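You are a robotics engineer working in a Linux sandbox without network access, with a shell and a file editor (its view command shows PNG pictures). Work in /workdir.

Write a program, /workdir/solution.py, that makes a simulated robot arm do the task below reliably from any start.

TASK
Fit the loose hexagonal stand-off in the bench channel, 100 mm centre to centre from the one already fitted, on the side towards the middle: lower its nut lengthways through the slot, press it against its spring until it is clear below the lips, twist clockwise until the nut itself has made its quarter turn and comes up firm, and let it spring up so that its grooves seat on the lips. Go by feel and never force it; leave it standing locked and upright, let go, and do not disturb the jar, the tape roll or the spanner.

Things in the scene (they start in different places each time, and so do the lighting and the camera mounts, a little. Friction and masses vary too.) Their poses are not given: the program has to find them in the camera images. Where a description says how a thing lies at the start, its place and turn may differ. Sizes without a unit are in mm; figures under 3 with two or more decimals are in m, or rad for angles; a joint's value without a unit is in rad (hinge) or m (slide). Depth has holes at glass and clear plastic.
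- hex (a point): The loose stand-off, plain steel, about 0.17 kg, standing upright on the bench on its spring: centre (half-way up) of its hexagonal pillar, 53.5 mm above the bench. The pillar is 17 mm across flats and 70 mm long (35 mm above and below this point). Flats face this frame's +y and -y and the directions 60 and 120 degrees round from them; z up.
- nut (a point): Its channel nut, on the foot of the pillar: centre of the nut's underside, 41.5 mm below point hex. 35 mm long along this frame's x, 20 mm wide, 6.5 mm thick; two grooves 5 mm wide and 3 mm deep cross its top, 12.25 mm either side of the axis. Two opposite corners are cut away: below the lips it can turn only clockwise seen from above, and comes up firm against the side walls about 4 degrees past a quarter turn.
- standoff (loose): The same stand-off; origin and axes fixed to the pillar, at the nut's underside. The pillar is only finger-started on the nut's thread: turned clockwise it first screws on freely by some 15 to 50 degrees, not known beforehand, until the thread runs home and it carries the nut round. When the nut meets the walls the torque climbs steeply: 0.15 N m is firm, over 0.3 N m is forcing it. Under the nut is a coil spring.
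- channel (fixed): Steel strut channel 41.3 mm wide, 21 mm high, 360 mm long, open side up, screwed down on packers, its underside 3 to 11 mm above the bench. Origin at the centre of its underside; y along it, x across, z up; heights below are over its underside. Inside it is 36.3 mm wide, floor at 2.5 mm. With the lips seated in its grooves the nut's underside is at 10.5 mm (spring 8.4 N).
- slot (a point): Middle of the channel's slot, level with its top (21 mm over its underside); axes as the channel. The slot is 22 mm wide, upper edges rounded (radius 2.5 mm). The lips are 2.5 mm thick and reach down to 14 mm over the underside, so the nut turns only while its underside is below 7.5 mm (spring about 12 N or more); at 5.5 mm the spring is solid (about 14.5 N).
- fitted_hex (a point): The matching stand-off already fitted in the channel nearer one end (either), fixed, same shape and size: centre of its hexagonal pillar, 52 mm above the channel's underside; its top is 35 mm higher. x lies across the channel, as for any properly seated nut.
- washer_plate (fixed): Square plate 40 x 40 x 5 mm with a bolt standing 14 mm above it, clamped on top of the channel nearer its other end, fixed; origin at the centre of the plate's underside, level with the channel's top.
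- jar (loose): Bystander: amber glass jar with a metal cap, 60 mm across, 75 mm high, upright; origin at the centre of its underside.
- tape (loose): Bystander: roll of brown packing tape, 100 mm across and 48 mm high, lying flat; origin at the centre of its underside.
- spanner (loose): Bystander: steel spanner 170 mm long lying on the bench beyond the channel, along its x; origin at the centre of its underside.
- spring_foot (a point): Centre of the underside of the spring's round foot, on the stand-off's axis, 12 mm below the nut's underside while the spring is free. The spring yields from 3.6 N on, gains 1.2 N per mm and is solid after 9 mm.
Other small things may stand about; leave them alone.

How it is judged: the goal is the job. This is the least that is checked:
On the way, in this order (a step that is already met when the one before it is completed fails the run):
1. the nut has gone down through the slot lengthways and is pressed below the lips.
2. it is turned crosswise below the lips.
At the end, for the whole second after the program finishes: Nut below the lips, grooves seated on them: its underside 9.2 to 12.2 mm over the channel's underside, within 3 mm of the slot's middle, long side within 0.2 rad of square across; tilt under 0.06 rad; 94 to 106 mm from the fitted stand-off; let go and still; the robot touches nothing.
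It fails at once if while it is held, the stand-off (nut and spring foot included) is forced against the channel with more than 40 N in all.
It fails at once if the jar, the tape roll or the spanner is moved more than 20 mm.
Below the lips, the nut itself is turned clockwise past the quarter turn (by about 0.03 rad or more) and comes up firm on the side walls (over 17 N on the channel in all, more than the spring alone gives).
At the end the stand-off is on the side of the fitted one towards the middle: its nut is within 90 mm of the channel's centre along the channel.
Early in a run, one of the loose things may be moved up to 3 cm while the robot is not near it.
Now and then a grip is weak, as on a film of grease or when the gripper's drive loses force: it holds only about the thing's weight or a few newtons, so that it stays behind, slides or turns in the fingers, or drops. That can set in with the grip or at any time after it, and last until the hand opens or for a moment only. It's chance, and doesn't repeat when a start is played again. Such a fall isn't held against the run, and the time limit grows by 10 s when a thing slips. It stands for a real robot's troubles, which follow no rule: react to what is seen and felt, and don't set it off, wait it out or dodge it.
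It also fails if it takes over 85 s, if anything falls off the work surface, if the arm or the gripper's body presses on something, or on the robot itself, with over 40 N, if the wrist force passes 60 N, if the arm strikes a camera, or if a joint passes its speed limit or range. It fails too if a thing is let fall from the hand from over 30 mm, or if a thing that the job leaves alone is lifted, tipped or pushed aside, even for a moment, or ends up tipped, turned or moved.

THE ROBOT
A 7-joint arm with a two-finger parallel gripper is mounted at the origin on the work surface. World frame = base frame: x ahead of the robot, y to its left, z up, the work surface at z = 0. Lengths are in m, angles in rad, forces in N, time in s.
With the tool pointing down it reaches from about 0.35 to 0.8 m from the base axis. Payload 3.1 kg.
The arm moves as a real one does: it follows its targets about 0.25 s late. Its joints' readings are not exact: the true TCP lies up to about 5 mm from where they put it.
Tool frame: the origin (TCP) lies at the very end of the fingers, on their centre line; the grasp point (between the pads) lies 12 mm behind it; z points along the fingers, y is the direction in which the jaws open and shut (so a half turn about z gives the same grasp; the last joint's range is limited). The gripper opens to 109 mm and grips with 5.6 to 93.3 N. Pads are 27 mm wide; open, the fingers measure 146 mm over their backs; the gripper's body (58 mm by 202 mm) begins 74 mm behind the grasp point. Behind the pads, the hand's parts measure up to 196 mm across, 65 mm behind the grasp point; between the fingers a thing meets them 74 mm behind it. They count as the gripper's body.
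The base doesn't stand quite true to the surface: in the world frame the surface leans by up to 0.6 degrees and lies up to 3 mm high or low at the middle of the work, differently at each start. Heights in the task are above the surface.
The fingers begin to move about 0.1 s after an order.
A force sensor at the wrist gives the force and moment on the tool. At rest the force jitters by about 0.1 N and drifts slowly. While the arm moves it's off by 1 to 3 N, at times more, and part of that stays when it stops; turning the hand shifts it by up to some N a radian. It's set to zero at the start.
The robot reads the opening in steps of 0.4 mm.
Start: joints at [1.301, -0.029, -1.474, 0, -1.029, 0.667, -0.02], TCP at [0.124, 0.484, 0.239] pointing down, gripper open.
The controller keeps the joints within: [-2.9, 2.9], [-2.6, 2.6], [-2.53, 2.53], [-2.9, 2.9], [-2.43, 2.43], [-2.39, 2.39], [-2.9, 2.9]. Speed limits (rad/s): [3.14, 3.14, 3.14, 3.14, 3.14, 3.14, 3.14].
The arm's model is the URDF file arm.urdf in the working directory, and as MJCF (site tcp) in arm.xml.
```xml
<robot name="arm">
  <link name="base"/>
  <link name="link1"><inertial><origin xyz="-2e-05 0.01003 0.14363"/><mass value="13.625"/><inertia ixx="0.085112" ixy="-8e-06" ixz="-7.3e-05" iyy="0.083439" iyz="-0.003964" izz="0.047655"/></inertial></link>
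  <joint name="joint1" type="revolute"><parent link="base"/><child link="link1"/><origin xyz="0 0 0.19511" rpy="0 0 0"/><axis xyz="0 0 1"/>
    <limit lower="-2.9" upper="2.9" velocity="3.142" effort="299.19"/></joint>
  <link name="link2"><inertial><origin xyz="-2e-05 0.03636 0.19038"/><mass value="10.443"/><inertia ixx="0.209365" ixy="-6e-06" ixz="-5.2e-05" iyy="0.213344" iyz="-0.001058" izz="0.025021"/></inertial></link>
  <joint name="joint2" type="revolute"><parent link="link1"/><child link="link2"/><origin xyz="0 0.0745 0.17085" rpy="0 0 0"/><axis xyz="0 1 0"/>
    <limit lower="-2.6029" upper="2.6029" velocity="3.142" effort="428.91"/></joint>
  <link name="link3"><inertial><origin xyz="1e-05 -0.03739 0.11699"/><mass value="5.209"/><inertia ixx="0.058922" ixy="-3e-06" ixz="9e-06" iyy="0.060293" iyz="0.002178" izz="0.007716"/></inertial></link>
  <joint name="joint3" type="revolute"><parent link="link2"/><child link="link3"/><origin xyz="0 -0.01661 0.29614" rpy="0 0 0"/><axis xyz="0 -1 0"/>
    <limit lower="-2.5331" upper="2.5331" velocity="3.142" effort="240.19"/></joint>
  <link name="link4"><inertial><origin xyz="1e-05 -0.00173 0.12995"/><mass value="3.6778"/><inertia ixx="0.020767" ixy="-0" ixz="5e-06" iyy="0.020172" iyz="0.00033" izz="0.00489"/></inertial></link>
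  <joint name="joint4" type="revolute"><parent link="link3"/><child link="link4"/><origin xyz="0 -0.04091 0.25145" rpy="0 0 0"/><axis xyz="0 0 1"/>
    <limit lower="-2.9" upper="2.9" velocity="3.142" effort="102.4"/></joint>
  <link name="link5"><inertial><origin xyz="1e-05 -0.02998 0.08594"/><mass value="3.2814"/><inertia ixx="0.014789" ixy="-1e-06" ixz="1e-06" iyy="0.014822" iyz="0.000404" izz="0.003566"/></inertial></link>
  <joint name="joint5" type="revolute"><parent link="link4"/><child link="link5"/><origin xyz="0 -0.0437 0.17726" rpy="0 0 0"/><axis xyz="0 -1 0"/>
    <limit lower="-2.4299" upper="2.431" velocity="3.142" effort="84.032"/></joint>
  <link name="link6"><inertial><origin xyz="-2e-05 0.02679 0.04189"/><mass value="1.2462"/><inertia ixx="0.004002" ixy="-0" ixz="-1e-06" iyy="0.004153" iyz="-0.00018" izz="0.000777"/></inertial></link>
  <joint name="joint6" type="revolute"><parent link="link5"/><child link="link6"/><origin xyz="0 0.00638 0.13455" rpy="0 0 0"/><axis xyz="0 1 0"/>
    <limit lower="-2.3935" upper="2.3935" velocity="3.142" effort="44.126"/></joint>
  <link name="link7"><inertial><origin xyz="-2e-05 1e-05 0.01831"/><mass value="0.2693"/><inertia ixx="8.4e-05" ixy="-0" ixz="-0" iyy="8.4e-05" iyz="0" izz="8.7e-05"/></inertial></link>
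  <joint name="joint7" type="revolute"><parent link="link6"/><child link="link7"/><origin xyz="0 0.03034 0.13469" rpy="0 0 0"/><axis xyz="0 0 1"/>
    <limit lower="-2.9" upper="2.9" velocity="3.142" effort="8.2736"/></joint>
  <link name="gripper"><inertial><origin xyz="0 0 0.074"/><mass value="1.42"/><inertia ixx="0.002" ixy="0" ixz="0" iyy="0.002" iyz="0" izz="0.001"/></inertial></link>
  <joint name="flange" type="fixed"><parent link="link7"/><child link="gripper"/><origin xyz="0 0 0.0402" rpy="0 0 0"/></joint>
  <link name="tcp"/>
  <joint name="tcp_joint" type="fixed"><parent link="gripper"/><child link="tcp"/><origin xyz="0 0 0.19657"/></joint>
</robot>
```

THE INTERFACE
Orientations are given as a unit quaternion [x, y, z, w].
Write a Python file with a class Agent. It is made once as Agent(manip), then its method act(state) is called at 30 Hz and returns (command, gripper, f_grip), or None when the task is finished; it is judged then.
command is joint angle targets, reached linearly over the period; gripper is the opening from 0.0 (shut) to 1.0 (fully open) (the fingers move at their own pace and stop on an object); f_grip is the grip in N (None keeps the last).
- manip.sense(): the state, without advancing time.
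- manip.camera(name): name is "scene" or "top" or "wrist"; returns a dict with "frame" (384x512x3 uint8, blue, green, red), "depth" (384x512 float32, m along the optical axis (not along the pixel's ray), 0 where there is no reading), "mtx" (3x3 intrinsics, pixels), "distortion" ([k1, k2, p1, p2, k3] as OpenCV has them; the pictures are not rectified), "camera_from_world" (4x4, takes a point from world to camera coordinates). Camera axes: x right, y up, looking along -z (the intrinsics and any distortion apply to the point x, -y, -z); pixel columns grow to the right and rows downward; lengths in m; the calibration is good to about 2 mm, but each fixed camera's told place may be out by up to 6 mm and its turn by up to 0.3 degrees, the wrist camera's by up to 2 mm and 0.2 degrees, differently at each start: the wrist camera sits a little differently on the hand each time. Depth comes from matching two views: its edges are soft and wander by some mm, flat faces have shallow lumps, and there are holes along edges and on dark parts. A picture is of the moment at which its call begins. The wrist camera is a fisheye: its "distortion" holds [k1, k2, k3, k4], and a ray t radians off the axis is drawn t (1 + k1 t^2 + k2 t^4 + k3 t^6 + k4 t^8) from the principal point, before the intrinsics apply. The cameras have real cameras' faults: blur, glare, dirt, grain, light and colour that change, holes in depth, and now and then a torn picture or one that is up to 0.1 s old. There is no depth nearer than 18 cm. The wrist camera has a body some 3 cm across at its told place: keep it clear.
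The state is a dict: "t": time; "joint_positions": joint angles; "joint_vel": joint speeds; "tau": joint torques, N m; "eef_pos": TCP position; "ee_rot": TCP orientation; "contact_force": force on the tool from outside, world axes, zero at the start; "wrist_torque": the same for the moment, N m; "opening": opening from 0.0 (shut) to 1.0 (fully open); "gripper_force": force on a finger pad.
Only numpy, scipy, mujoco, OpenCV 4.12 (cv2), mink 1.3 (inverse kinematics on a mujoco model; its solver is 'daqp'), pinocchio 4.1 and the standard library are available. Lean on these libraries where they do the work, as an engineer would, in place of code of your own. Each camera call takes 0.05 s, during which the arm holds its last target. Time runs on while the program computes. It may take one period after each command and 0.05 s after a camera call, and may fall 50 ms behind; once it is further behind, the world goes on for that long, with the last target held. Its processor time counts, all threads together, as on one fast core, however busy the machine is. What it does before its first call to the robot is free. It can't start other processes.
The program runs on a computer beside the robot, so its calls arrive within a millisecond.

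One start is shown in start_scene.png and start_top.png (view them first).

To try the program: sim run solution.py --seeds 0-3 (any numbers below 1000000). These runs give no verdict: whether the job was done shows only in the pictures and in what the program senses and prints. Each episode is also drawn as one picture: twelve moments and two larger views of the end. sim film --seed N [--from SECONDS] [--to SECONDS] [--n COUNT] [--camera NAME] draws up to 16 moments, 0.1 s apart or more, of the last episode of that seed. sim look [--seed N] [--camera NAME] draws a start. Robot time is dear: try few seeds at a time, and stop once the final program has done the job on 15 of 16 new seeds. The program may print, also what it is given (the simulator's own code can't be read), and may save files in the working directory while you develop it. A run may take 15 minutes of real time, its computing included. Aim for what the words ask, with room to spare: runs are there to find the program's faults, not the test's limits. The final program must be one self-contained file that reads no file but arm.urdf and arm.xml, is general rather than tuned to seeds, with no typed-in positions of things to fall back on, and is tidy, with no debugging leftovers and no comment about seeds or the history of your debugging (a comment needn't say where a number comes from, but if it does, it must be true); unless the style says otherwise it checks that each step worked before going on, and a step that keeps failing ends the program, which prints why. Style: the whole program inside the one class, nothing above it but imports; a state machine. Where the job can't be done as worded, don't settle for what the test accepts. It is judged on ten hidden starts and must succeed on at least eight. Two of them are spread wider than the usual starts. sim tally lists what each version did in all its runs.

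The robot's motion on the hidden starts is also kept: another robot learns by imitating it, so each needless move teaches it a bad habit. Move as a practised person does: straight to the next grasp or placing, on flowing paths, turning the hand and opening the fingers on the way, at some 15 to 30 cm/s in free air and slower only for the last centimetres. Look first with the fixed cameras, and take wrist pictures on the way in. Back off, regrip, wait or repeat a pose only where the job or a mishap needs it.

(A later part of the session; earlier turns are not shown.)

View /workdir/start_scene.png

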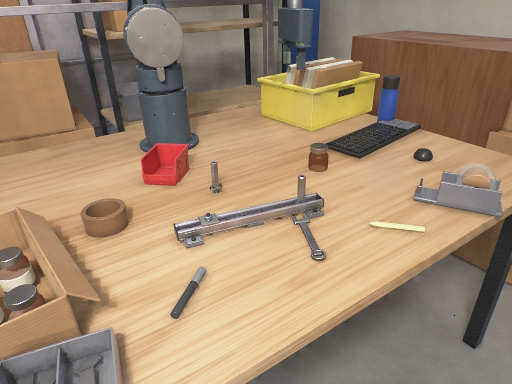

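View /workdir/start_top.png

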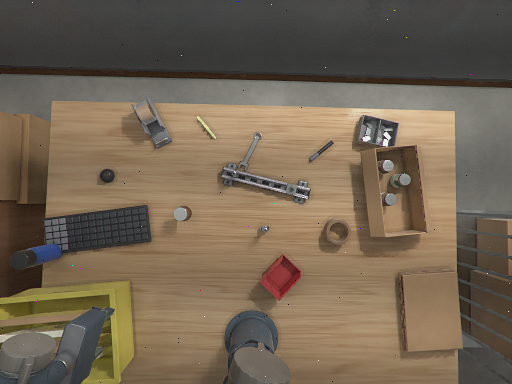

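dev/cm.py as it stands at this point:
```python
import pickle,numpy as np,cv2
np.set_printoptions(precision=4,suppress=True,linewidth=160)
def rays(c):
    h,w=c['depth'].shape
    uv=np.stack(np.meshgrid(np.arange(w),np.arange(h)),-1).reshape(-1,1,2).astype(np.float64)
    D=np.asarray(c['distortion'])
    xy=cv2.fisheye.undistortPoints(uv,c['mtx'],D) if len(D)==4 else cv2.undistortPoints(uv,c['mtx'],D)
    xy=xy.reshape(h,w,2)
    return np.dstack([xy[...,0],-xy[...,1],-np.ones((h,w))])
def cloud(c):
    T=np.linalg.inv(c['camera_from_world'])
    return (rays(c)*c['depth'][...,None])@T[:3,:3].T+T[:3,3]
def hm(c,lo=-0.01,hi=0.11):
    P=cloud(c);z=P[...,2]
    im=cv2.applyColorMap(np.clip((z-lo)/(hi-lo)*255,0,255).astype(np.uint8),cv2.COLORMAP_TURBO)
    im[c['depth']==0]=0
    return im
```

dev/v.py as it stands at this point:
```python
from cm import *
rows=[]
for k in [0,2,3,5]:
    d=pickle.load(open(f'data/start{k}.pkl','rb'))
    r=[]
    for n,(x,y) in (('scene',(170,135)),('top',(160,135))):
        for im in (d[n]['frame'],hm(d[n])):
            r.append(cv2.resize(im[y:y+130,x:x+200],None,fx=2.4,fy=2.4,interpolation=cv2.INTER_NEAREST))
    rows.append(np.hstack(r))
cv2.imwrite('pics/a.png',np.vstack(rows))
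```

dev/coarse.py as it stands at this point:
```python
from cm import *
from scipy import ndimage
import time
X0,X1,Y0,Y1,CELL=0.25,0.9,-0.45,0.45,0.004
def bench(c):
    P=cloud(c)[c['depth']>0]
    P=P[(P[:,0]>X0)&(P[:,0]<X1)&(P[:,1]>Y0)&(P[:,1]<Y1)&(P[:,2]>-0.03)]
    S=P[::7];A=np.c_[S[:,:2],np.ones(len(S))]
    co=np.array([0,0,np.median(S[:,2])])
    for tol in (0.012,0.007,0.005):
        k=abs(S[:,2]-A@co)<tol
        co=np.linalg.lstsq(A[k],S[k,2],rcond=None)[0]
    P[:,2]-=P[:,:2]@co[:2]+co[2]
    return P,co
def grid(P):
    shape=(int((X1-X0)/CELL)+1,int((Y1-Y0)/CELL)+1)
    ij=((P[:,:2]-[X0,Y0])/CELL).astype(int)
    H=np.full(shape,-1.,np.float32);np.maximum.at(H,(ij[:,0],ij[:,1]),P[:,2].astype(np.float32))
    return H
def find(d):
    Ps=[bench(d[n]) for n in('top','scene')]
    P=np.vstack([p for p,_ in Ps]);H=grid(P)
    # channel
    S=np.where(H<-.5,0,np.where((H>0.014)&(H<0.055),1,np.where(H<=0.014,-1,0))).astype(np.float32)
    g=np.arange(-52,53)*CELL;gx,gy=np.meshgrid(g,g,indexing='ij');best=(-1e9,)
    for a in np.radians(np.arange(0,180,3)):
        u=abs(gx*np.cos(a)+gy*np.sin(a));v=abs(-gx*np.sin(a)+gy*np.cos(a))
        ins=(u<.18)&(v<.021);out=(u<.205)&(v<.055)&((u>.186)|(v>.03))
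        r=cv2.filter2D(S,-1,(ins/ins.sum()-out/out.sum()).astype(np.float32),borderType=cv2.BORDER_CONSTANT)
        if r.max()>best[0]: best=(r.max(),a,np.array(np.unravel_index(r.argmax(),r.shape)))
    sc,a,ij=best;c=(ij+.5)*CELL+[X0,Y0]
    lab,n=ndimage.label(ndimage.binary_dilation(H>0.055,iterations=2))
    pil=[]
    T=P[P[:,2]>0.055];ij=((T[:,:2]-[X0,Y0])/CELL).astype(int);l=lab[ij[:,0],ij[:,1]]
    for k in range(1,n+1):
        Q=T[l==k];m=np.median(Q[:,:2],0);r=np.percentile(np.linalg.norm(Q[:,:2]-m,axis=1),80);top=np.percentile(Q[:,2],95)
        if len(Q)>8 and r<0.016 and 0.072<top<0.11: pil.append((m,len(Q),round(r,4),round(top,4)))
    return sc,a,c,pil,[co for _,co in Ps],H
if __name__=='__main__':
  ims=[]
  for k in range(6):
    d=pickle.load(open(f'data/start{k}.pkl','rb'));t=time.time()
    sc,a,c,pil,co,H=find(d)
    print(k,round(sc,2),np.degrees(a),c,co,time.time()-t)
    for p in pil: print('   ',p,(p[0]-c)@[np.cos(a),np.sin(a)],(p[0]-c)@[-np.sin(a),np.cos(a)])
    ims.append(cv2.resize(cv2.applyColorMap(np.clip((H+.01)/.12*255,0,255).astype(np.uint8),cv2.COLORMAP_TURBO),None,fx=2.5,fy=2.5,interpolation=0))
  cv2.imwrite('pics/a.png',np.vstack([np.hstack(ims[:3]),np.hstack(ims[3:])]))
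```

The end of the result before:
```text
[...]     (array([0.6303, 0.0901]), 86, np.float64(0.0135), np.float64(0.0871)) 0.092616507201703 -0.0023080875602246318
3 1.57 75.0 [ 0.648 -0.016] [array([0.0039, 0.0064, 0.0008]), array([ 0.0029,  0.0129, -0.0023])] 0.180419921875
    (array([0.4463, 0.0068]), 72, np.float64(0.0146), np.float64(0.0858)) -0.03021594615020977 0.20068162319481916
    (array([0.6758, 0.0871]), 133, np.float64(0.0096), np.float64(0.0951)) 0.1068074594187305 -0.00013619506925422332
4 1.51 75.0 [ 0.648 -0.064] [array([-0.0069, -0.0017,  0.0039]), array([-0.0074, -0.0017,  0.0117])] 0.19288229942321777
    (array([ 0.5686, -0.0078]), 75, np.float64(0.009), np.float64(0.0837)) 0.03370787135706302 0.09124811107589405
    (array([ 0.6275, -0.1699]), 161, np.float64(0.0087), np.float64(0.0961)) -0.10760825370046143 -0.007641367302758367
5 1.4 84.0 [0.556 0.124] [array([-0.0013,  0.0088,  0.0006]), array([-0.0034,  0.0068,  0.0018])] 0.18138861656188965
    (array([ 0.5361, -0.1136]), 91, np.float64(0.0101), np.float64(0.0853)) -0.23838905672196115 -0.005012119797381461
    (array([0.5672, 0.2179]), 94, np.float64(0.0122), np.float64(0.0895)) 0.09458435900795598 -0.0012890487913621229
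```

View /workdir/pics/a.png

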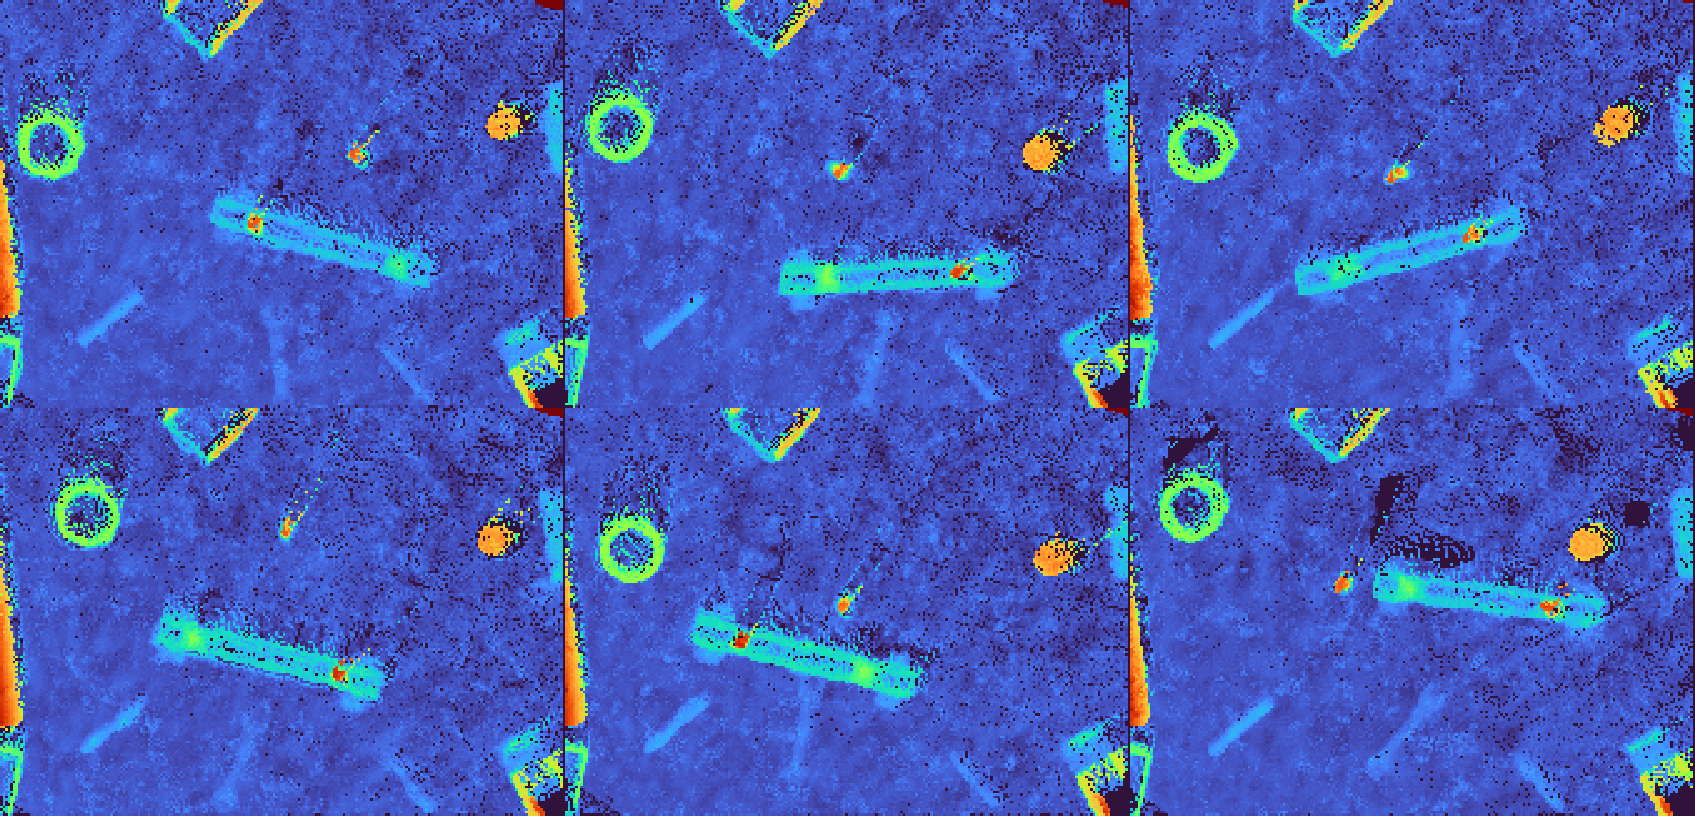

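```bash
cd /workdir; cat > dev/mk1.py <<'E'
src=open('dev/cm.py').read()+open('dev/coarse.py').read().replace('from cm import *','').split("if __name__")[0]
src+='''
import mujoco,mink,os
from scipy.spatial.transform import Rotation as Rot
class Agent:
    def __init__(s,m):
        s.m=m;s.model=mujoco.MjModel.from_xml_path('arm.xml');s.cfg=mink.Configuration(s.model)
        s.task=mink.FrameTask('tcp','site',1.0,0.5,lm_damping=1e-6);s.post=mink.PostureTask(s.model,1e-2)
        s.g=None;s.log=[];s.pics=[]
    def ik(s,p,yaw):
        R=np.array([[np.cos(yaw),np.sin(yaw),0],[np.sin(yaw),-np.cos(yaw),0],[0,0,-1]])
        s.task.set_target(mink.SE3.from_rotation_and_translation(mink.SO3.from_matrix(R),p))
        for _ in range(3):
            s.cfg.integrate_inplace(mink.solve_ik(s.cfg,[s.task,s.post],1.0,'daqp',1e-8),1.0)
        return s.cfg.q.copy()
    def move(s,p,yaw,T,every=0.3,hold=0):
        p0,y0,t0=s.p.copy(),s.yaw,s.st['t'];last=t0
        while True:
            u=min(1,(s.st['t']-t0)/T);u=u*u*u*(10-15*u+6*u*u)
            s.p=p0+(p-p0)*u;s.yaw=y0+(yaw-y0)*u
            yield
            if every and s.st['t']-last>every:
                last=s.st['t'];s.snap()
            if s.st['t']-t0>T+hold: return
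    def snap(s):
        st=s.m.sense();s.pics.append((st,s.m.camera('wrist')))
    def run(s):
        d={n:s.m.camera(n) for n in ['scene','top']};s.d=d
        sc,a,c,pil,co,H=find(d)
        ax=np.array([np.cos(a),np.sin(a)]);nn=np.array([-ax[1],ax[0]])
        pil=sorted(pil,key=lambda p:-p[1])[:2]
        pil=sorted(pil,key=lambda p:max(abs((p[0]-c)@ax)-.15,0)+abs((p[0]-c)@nn))
        fit,lo=pil[0][0],pil[1][0];tg=fit-np.sign((fit-c)@ax)*ax*.1
        s.info=dict(a=a,c=c,fit=fit,lo=lo,tg=tg)
        q=np.array(s.st['joint_positions']);q[3]=0;s.cfg.update(q);s.post.set_target(q)
        s.p=np.array(s.st['eef_pos']);R=Rot.from_quat(s.st['ee_rot']).as_matrix();s.yaw=np.arctan2(R[1,0],R[0,0])%(2*np.pi)
        s.st=s.m.sense()
        yield from s.move(np.r_[lo,.17],np.radians(225),2.8)
        yield from s.move(np.r_[lo,.11],np.radians(225),.8,hold=.8)
        yield from s.move(np.r_[lo,.11],np.radians(180),.8,hold=.6,every=0);s.snap()
        yield from s.move(np.r_[tg,.12],a+np.pi,1.5,hold=.8)
        yield from s.move(np.r_[tg,.07],a+np.pi,.8,hold=1.5,every=0);s.snap()
        yield from s.move(np.r_[tg,.07],a+np.pi-2.2,2.5,hold=1.,every=0);s.snap()
        yield from s.move(np.r_[tg,.07],a+np.pi-2.23,.01,hold=1.,every=0)
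        yield from s.move(np.r_[tg,.072],a+np.pi-2.23,.01,hold=1.,every=0)
    def act(s,st):
        s.st=st
        if s.g is None: s.g=s.run()
        try: next(s.g)
        except StopIteration:
            pickle.dump(dict(log=s.log,pics=s.pics,d=s.d,info=s.info),open('data/app_%d.pkl'%(s.info['lo'][0]*1e4),'wb'));print(s.info);return None
        q=s.ik(s.p,s.yaw);s.log.append((st,q,s.p.copy(),s.yaw))
        return q,0.45,40
'''
open('dev/app.py','w').write(src)
E
python dev/mk1.py; sim run dev/app.py --seeds 0-3; ls data pics
```

```text
seed 0: ran (17.72 s, 0.16 s of it while the program computed)
  peaks (forces smoothed over 0.04 s; joint_speed as a share of its limit): {'wrist_N': 2.67, 'joint_speed': 0.54}
  printed:
    {'a': np.float64(1.2566370614359172), 'c': array([0.636, 0.064]), 'fit': array([ 0.6077, -0.0472]), 'lo': array([0.4958, 0.1164]), 'tg': array([0.6386, 0.0479])}
seed 1: ran (17.65 s, 0.15 s of it while the program computed)
  peaks (forces smoothed over 0.04 s; joint_speed as a share of its limit): {'wrist_N': 3.25, 'joint_speed': 0.68}
  printed:
    {'a': np.float64(1.8325957145940461), 'c': array([0.652, 0.   ]), 'fit': array([0.6303, 0.0901]), 'lo': array([ 0.5359, -0.0324]), 'tg': array([ 0.6561, -0.0065])}
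seed 2: ran (17.68 s, 0.17 s of it while the program computed)
  peaks (forces smoothed over 0.04 s; joint_speed as a share of its limit): {'wrist_N': 2.9, 'joint_speed': 0.51}
  printed:
    {'a': np.float64(1.3089969389957472), 'c': array([ 0.648, -0.016]), 'fit': array([0.6758, 0.0871]), 'lo': array([0.4463, 0.0068]), 'tg': array([ 0.6499, -0.0095])}
seed 3: ran (17.67 s, 0.19 s of it while the program computed)
  peaks (forces smoothed over 0.04 s; joint_speed as a share of its limit): {'wrist_N': 3.15, 'joint_speed': 0.57}
  printed:
    {'a': np.float64(1.6231562043547265), 'c': array([0.692, 0.076]), 'fit': array([0.685 , 0.1743]), 'lo': array([ 0.5273, -0.0136]), 'tg': array([0.6902, 0.0744])}
seed 0 drawn, picture: /workdir/pics/film_10_0.png
seed 1 drawn, picture: /workdir/pics/film_10_1.png
seed 2 drawn, picture: /workdir/pics/film_10_2.png
seed 3 drawn, picture: /workdir/pics/film_10_3.png
4 run
data:
app_4463.pkl
app_4957.pkl
app_5273.pkl
app_5359.pkl
start0.pkl
start1.pkl
start2.pkl
start3.pkl
start4.pkl
start5.pkl

pics:
a.png
b.png
film_10_0.png
film_10_1.png
film_10_2.png
film_10_3.png
look_1.png
```

```bash
cd /workdir; cat > dev/v.py <<'E'
from cm import *
d=pickle.load(open('data/app_4957.pkl','rb'))
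print([(i,round(s['t'],2),s['eef_pos'].round(3).tolist()) for i,(s,c) in enumerate(d['pics'])])
P=d['pics'];n=len(P)
idx=[5,9,12,n-5,n-2,n-1]
cv2.imwrite('pics/a.png',np.vstack([np.hstack([P[i][1]['frame'] for i in idx[:3]]),np.hstack([hm(P[i][1]) for i in idx[:3]]),np.hstack([P[i][1]['frame'] for i in idx[3:]]),np.hstack([hm(P[i][1]) for i in idx[3:]])]))
E
python dev/v.py; python -c "import matplotlib"
```

View /workdir/pics/a.png

View /workdir/pics/film_10_0.png

```text
[(0, 0.56, [0.121, 0.477, 0.228]), (1, 0.88, [0.128, 0.471, 0.227]), (2, 1.19, [0.157, 0.444, 0.223]), (3, 1.51, [0.21, 0.394, 0.216]), (4, 1.82, [0.283, 0.326, 0.205]), (5, 2.14, [0.358, 0.252, 0.193]), (6, 2.46, [0.425, 0.186, 0.182]), (7, 2.77, [0.47, 0.14, 0.174]), (8, 3.09, [0.491, 0.121, 0.171]), (9, 3.41, [0.495, 0.117, 0.169]), (10, 3.73, [0.496, 0.117, 0.145]), (11, 4.04, [0.495, 0.117, 0.116]), (12, 4.36, [0.496, 0.117, 0.111]), (13, 4.67, [0.496, 0.117, 0.11]), (14, 6.19, [0.496, 0.116, 0.11]), (15, 6.51, [0.496, 0.116, 0.11]), (16, 6.83, [0.512, 0.109, 0.111]), (17, 7.14, [0.554, 0.089, 0.114]), (18, 7.46, [0.604, 0.065, 0.116]), (19, 7.78, [0.631, 0.051, 0.116]), (20, 8.09, [0.637, 0.049, 0.119]), (21, 8.41, [0.638, 0.049, 0.12]), (22, 10.86, [0.638, 0.048, 0.07]), (23, 14.38, [0.638, 0.048, 0.07])]
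Traceback (most recent call last):
  File "<string>", line 1, in <module>
    import matplotlib
ModuleNotFoundError: No module named 'matplotlib'
```

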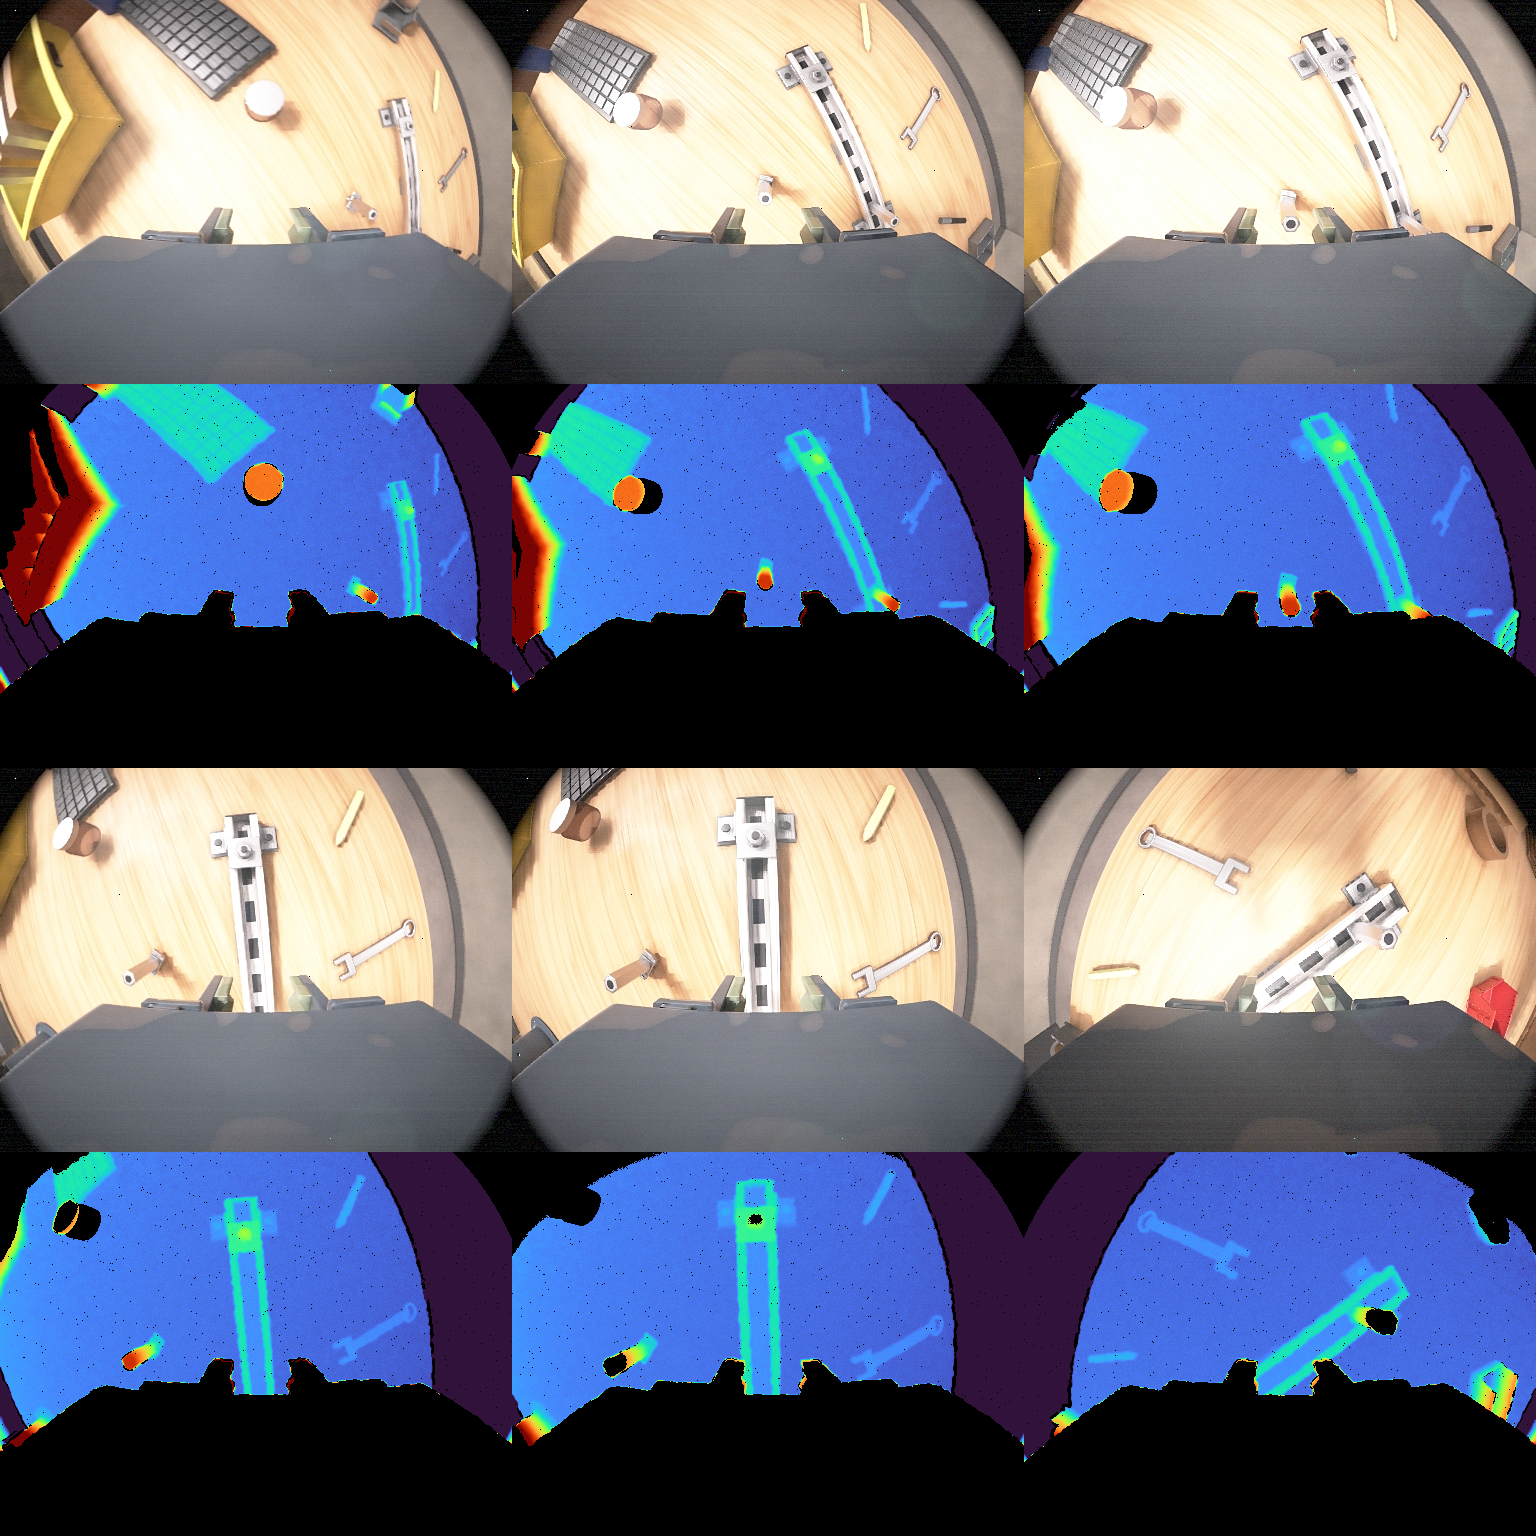

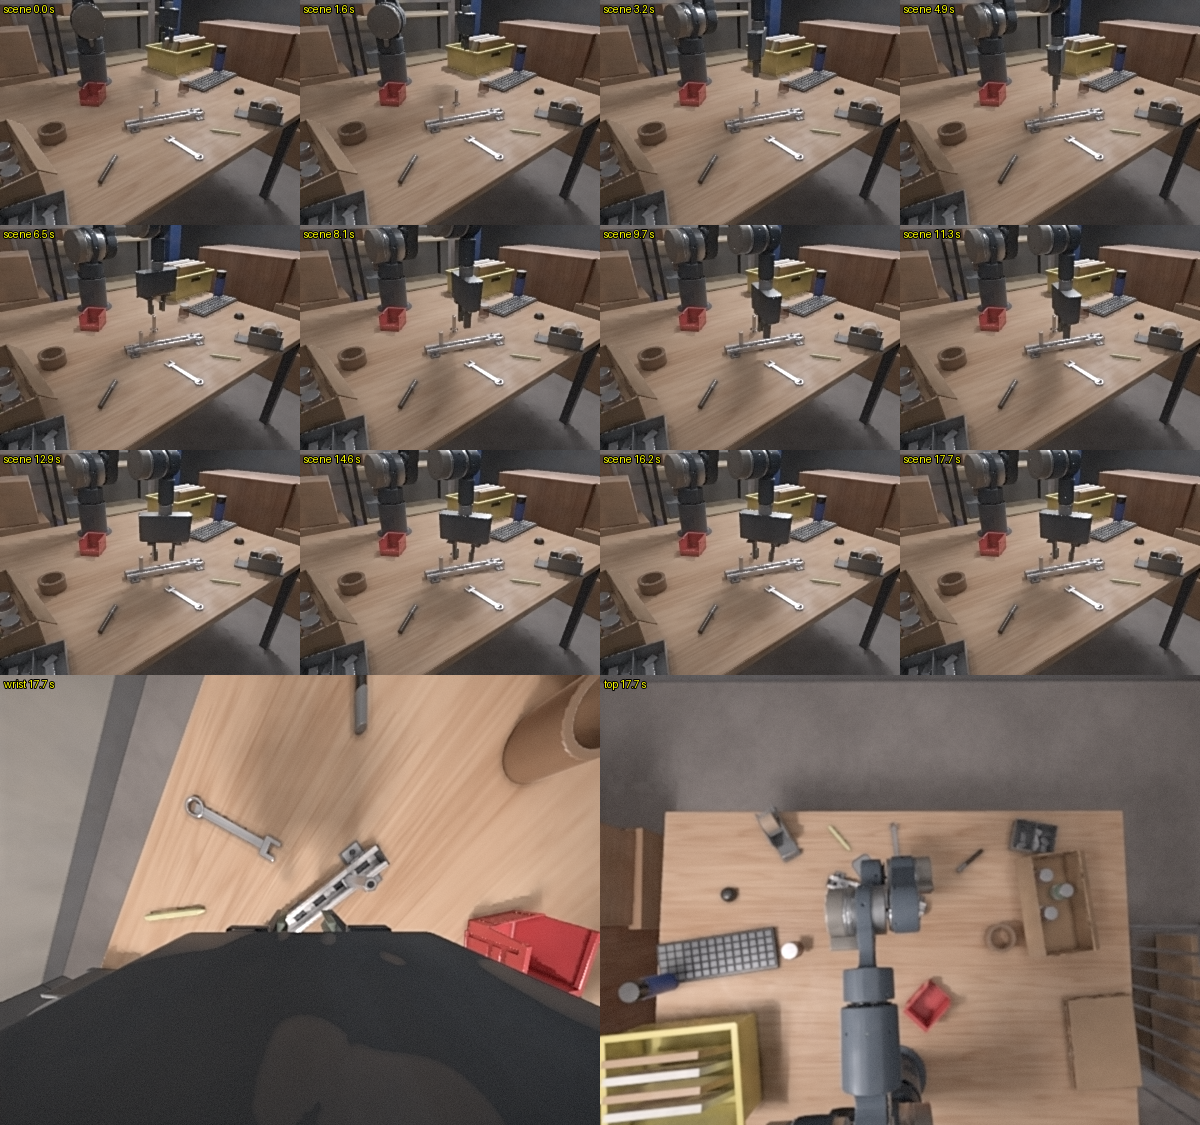

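```bash
cd /workdir; cat >> dev/cm.py <<'E'
def proj(c,P):
    P=np.atleast_2d(P);T=c['camera_from_world'];Q=(P@T[:3,:3].T+T[:3,3])*[1,-1,-1]
    f=cv2.fisheye.projectPoints if len(c['distortion'])==4 else cv2.projectPoints
    return f(Q.reshape(-1,1,3),np.zeros(3),np.zeros(3),c['mtx'],np.asarray(c['distortion']))[0].reshape(-1,2)
def crop(im,uv,r=32,f=4,it=cv2.INTER_CUBIC):
    return cv2.resize(cv2.getRectSubPix(im,(2*r,2*r),(float(round(uv[0]))+.5,float(round(uv[1]))+.5)),None,fx=f,fy=f,interpolation=it)
def plot(series,w=1500,h=200):
    out=[]
    for name,t,ys in series:
        im=np.full((h,w,3),255,np.uint8);ys=np.asarray(ys,float).reshape(len(t),-1);t=np.asarray(t)
        lo,hi=ys.min(),ys.max()+1e-9
        X=lambda v:((v-t[0])/(t[-1]-t[0])*(w-70)+60);Y=lambda v:h-15-(v-lo)/(hi-lo)*(h-30)
        for v in np.linspace(lo,hi,5):
            cv2.line(im,(60,int(Y(v))),(w,int(Y(v))),(225,)*3);cv2.putText(im,'%.4g'%v,(0,int(Y(v))+4),0,.38,(0,0,0))
        for v in np.arange(np.ceil(t[0]),t[-1]):
            cv2.line(im,(int(X(v)),0),(int(X(v)),h),(225,)*3);cv2.putText(im,'%d'%v,(int(X(v)),h-2),0,.38,(0,0,0))
        for k in range(ys.shape[1]):
            cv2.polylines(im,[np.c_[X(t),Y(ys[:,k])].astype(np.int32)],False,[(0,0,255),(0,160,0),(255,0,0),(0,0,0),(200,0,200),(0,160,200),(160,160,0)][k%7],1,cv2.LINE_AA)
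        cv2.putText(im,name,(70,14),0,.5,(0,0,0));out.append(im)
    return np.vstack(out)
E
cat > dev/v.py <<'E'
from cm import *
import glob
rows=[]
for f in sorted(glob.glob('data/app_*')):
    d=pickle.load(open(f,'rb'));P=d['pics'];r=[]
    for i in [7,10,13,14]:
        c=P[i][1];uv=proj(c,np.r_[d['info']['lo'],.04])[0]
        r+= [crop(c['frame'],uv,30),crop(hm(c,-.01,.06),uv,30,it=0)]
    rows.append(np.hstack(r))
cv2.imwrite('pics/a.png',np.vstack(rows))
L=d['log'];t=np.array([l[0]['t'] for l in L]);g=lambda k:np.array([l[0][k] for l in L])
q=np.array([l[1] for l in L]);p=np.array([l[2] for l in L])
cv2.imwrite('pics/b.png',plot([('perr',t,np.clip((g('eef_pos')-p)*1e3,-4,4)),('F',t,g('contact_force')),('M',t,g('wrist_torque')),('vel',t,g('joint_vel')),('open',t,g('opening'))]))
for l in L[-70:-50]+L[-36:-15]: print(round(l[0]['t'],3),round(l[1][6],4),l[0]['joint_positions'][6].round(4),l[2][2],l[0]['eef_pos'])
print(q[::30])
E
python dev/v.py
```

View /workdir/pics/a.png

View /workdir/pics/b.png

```text
13.967 0.3425 0.3422 0.07 [ 0.6559 -0.0064  0.0701]
14.0 0.3425 0.3423 0.07 [ 0.6558 -0.0064  0.07  ]
14.033 0.3425 0.3424 0.07 [ 0.6558 -0.0064  0.07  ]
14.067 0.3425 0.3424 0.07 [ 0.6558 -0.0064  0.07  ]
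14.1 0.3425 0.3424 0.07 [ 0.6559 -0.0064  0.0701]
14.133 0.3425 0.3424 0.07 [ 0.6559 -0.0064  0.0701]
14.167 0.3425 0.3424 0.07 [ 0.6559 -0.0064  0.07  ]
14.2 0.3425 0.3424 0.07 [ 0.6559 -0.0064  0.07  ]
14.233 0.3425 0.3425 0.07 [ 0.6559 -0.0064  0.0701]
14.267 0.3425 0.3425 0.07 [ 0.6559 -0.0064  0.07  ]
14.3 0.3425 0.3425 0.07 [ 0.6559 -0.0064  0.0701]
14.383 0.3725 0.3425 0.07 [ 0.6559 -0.0064  0.07  ]
14.417 0.3725 0.3425 0.07 [ 0.6559 -0.0064  0.0701]
14.45 0.3725 0.3431 0.07 [ 0.6559 -0.0064  0.0701]
14.483 0.3725 0.3456 0.07 [ 0.6559 -0.0064  0.0701]
14.517 0.3725 0.3489 0.07 [ 0.6558 -0.0064  0.07  ]
14.55 0.3725 0.3524 0.07 [ 0.6559 -0.0064  0.0701]
14.583 0.3725 0.3556 0.07 [ 0.6559 -0.0064  0.0701]
14.617 0.3725 0.3586 0.07 [ 0.6559 -0.0064  0.0701]
14.65 0.3725 0.3612 0.07 [ 0.6559 -0.0064  0.0701]
15.15 0.3725 0.3722 0.07 [ 0.6558 -0.0064  0.07  ]
15.183 0.3725 0.3723 0.07 [ 0.6559 -0.0064  0.07  ]
15.217 0.3725 0.3723 0.07 [ 0.6559 -0.0064  0.07  ]
15.25 0.3725 0.3723 0.07 [ 0.6559 -0.0064  0.0701]
15.283 0.3725 0.3724 0.07 [ 0.6559 -0.0064  0.07  ]
15.317 0.3725 0.3724 0.07 [ 0.6559 -0.0064  0.0701]
15.35 0.3725 0.3724 0.072 [ 0.6558 -0.0064  0.07  ]
15.383 0.3725 0.3724 0.072 [ 0.6558 -0.0064  0.07  ]
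15.417 0.3725 0.3724 0.072 [ 0.6558 -0.0064  0.07  ]
15.45 0.3725 0.3724 0.072 [ 0.6559 -0.0064  0.0701]
15.483 0.3725 0.3725 0.072 [ 0.6558 -0.0064  0.07  ]
15.517 0.3725 0.3724 0.072 [ 0.6558 -0.0064  0.07  ]
15.55 0.3725 0.3724 0.072 [ 0.6558 -0.0064  0.07  ]
15.583 0.3725 0.3724 0.072 [ 0.6559 -0.0064  0.07  ]
15.617 0.3725 0.3725 0.072 [ 0.6558 -0.0064  0.07  ]
15.65 0.3725 0.3724 0.072 [ 0.6558 -0.0064  0.07  ]
15.683 0.3725 0.3724 0.072 [ 0.6558 -0.0064  0.0701]
15.717 0.3725 0.3725 0.072 [ 0.6557 -0.0064  0.0701]
15.75 0.3725 0.3725 0.072 [ 0.6556 -0.0064  0.0703]
15.783 0.3725 0.3725 0.072 [ 0.6555 -0.0064  0.0704]
15.817 0.3725 0.3725 0.072 [ 0.6556 -0.0064  0.0708]
[[ 1.3025 -0.0485 -1.5118  0.     -1.0336  0.6447 -0.0188]
 [ 0.8421 -0.3156 -1.7719 -0.0004 -1.1535  0.5322 -0.299 ]
 [-0.0483  0.0634 -1.5229 -0.0008 -0.9612  0.5941 -0.8506]
 [-0.0776  0.1507 -1.5617 -0.0008 -0.9     0.5291 -0.8625]
 [-0.0776  0.1512 -1.5624 -0.0008 -0.8996  0.5284 -0.7813]
 [-0.0781  0.1512 -1.5624 -0.0005 -0.8996  0.5284 -0.078 ]
 [-0.036   0.4002 -1.2724 -0.0009 -0.8086  0.6601 -1.3885]
 [-0.0238  0.4911 -1.1599 -0.001  -0.7716  0.7184 -1.8556]
 [-0.0238  0.5354 -1.2054 -0.001  -0.7451  0.6553 -1.8554]
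 [-0.0238  0.5354 -1.2054 -0.001  -0.7451  0.6553 -1.8554]
 [-0.0239  0.5354 -1.2054 -0.0009 -0.7451  0.6553 -1.6356]
 [-0.0246  0.5353 -1.2054 -0.0004 -0.7451  0.6553 -0.1858]
 [-0.0248  0.5353 -1.2054 -0.0002 -0.7451  0.6553  0.3425]
 [-0.0248  0.5353 -1.2054 -0.0002 -0.7451  0.6553  0.3725]
 [-0.0248  0.5333 -1.2039 -0.0002 -0.7463  0.6577  0.3725]]
```

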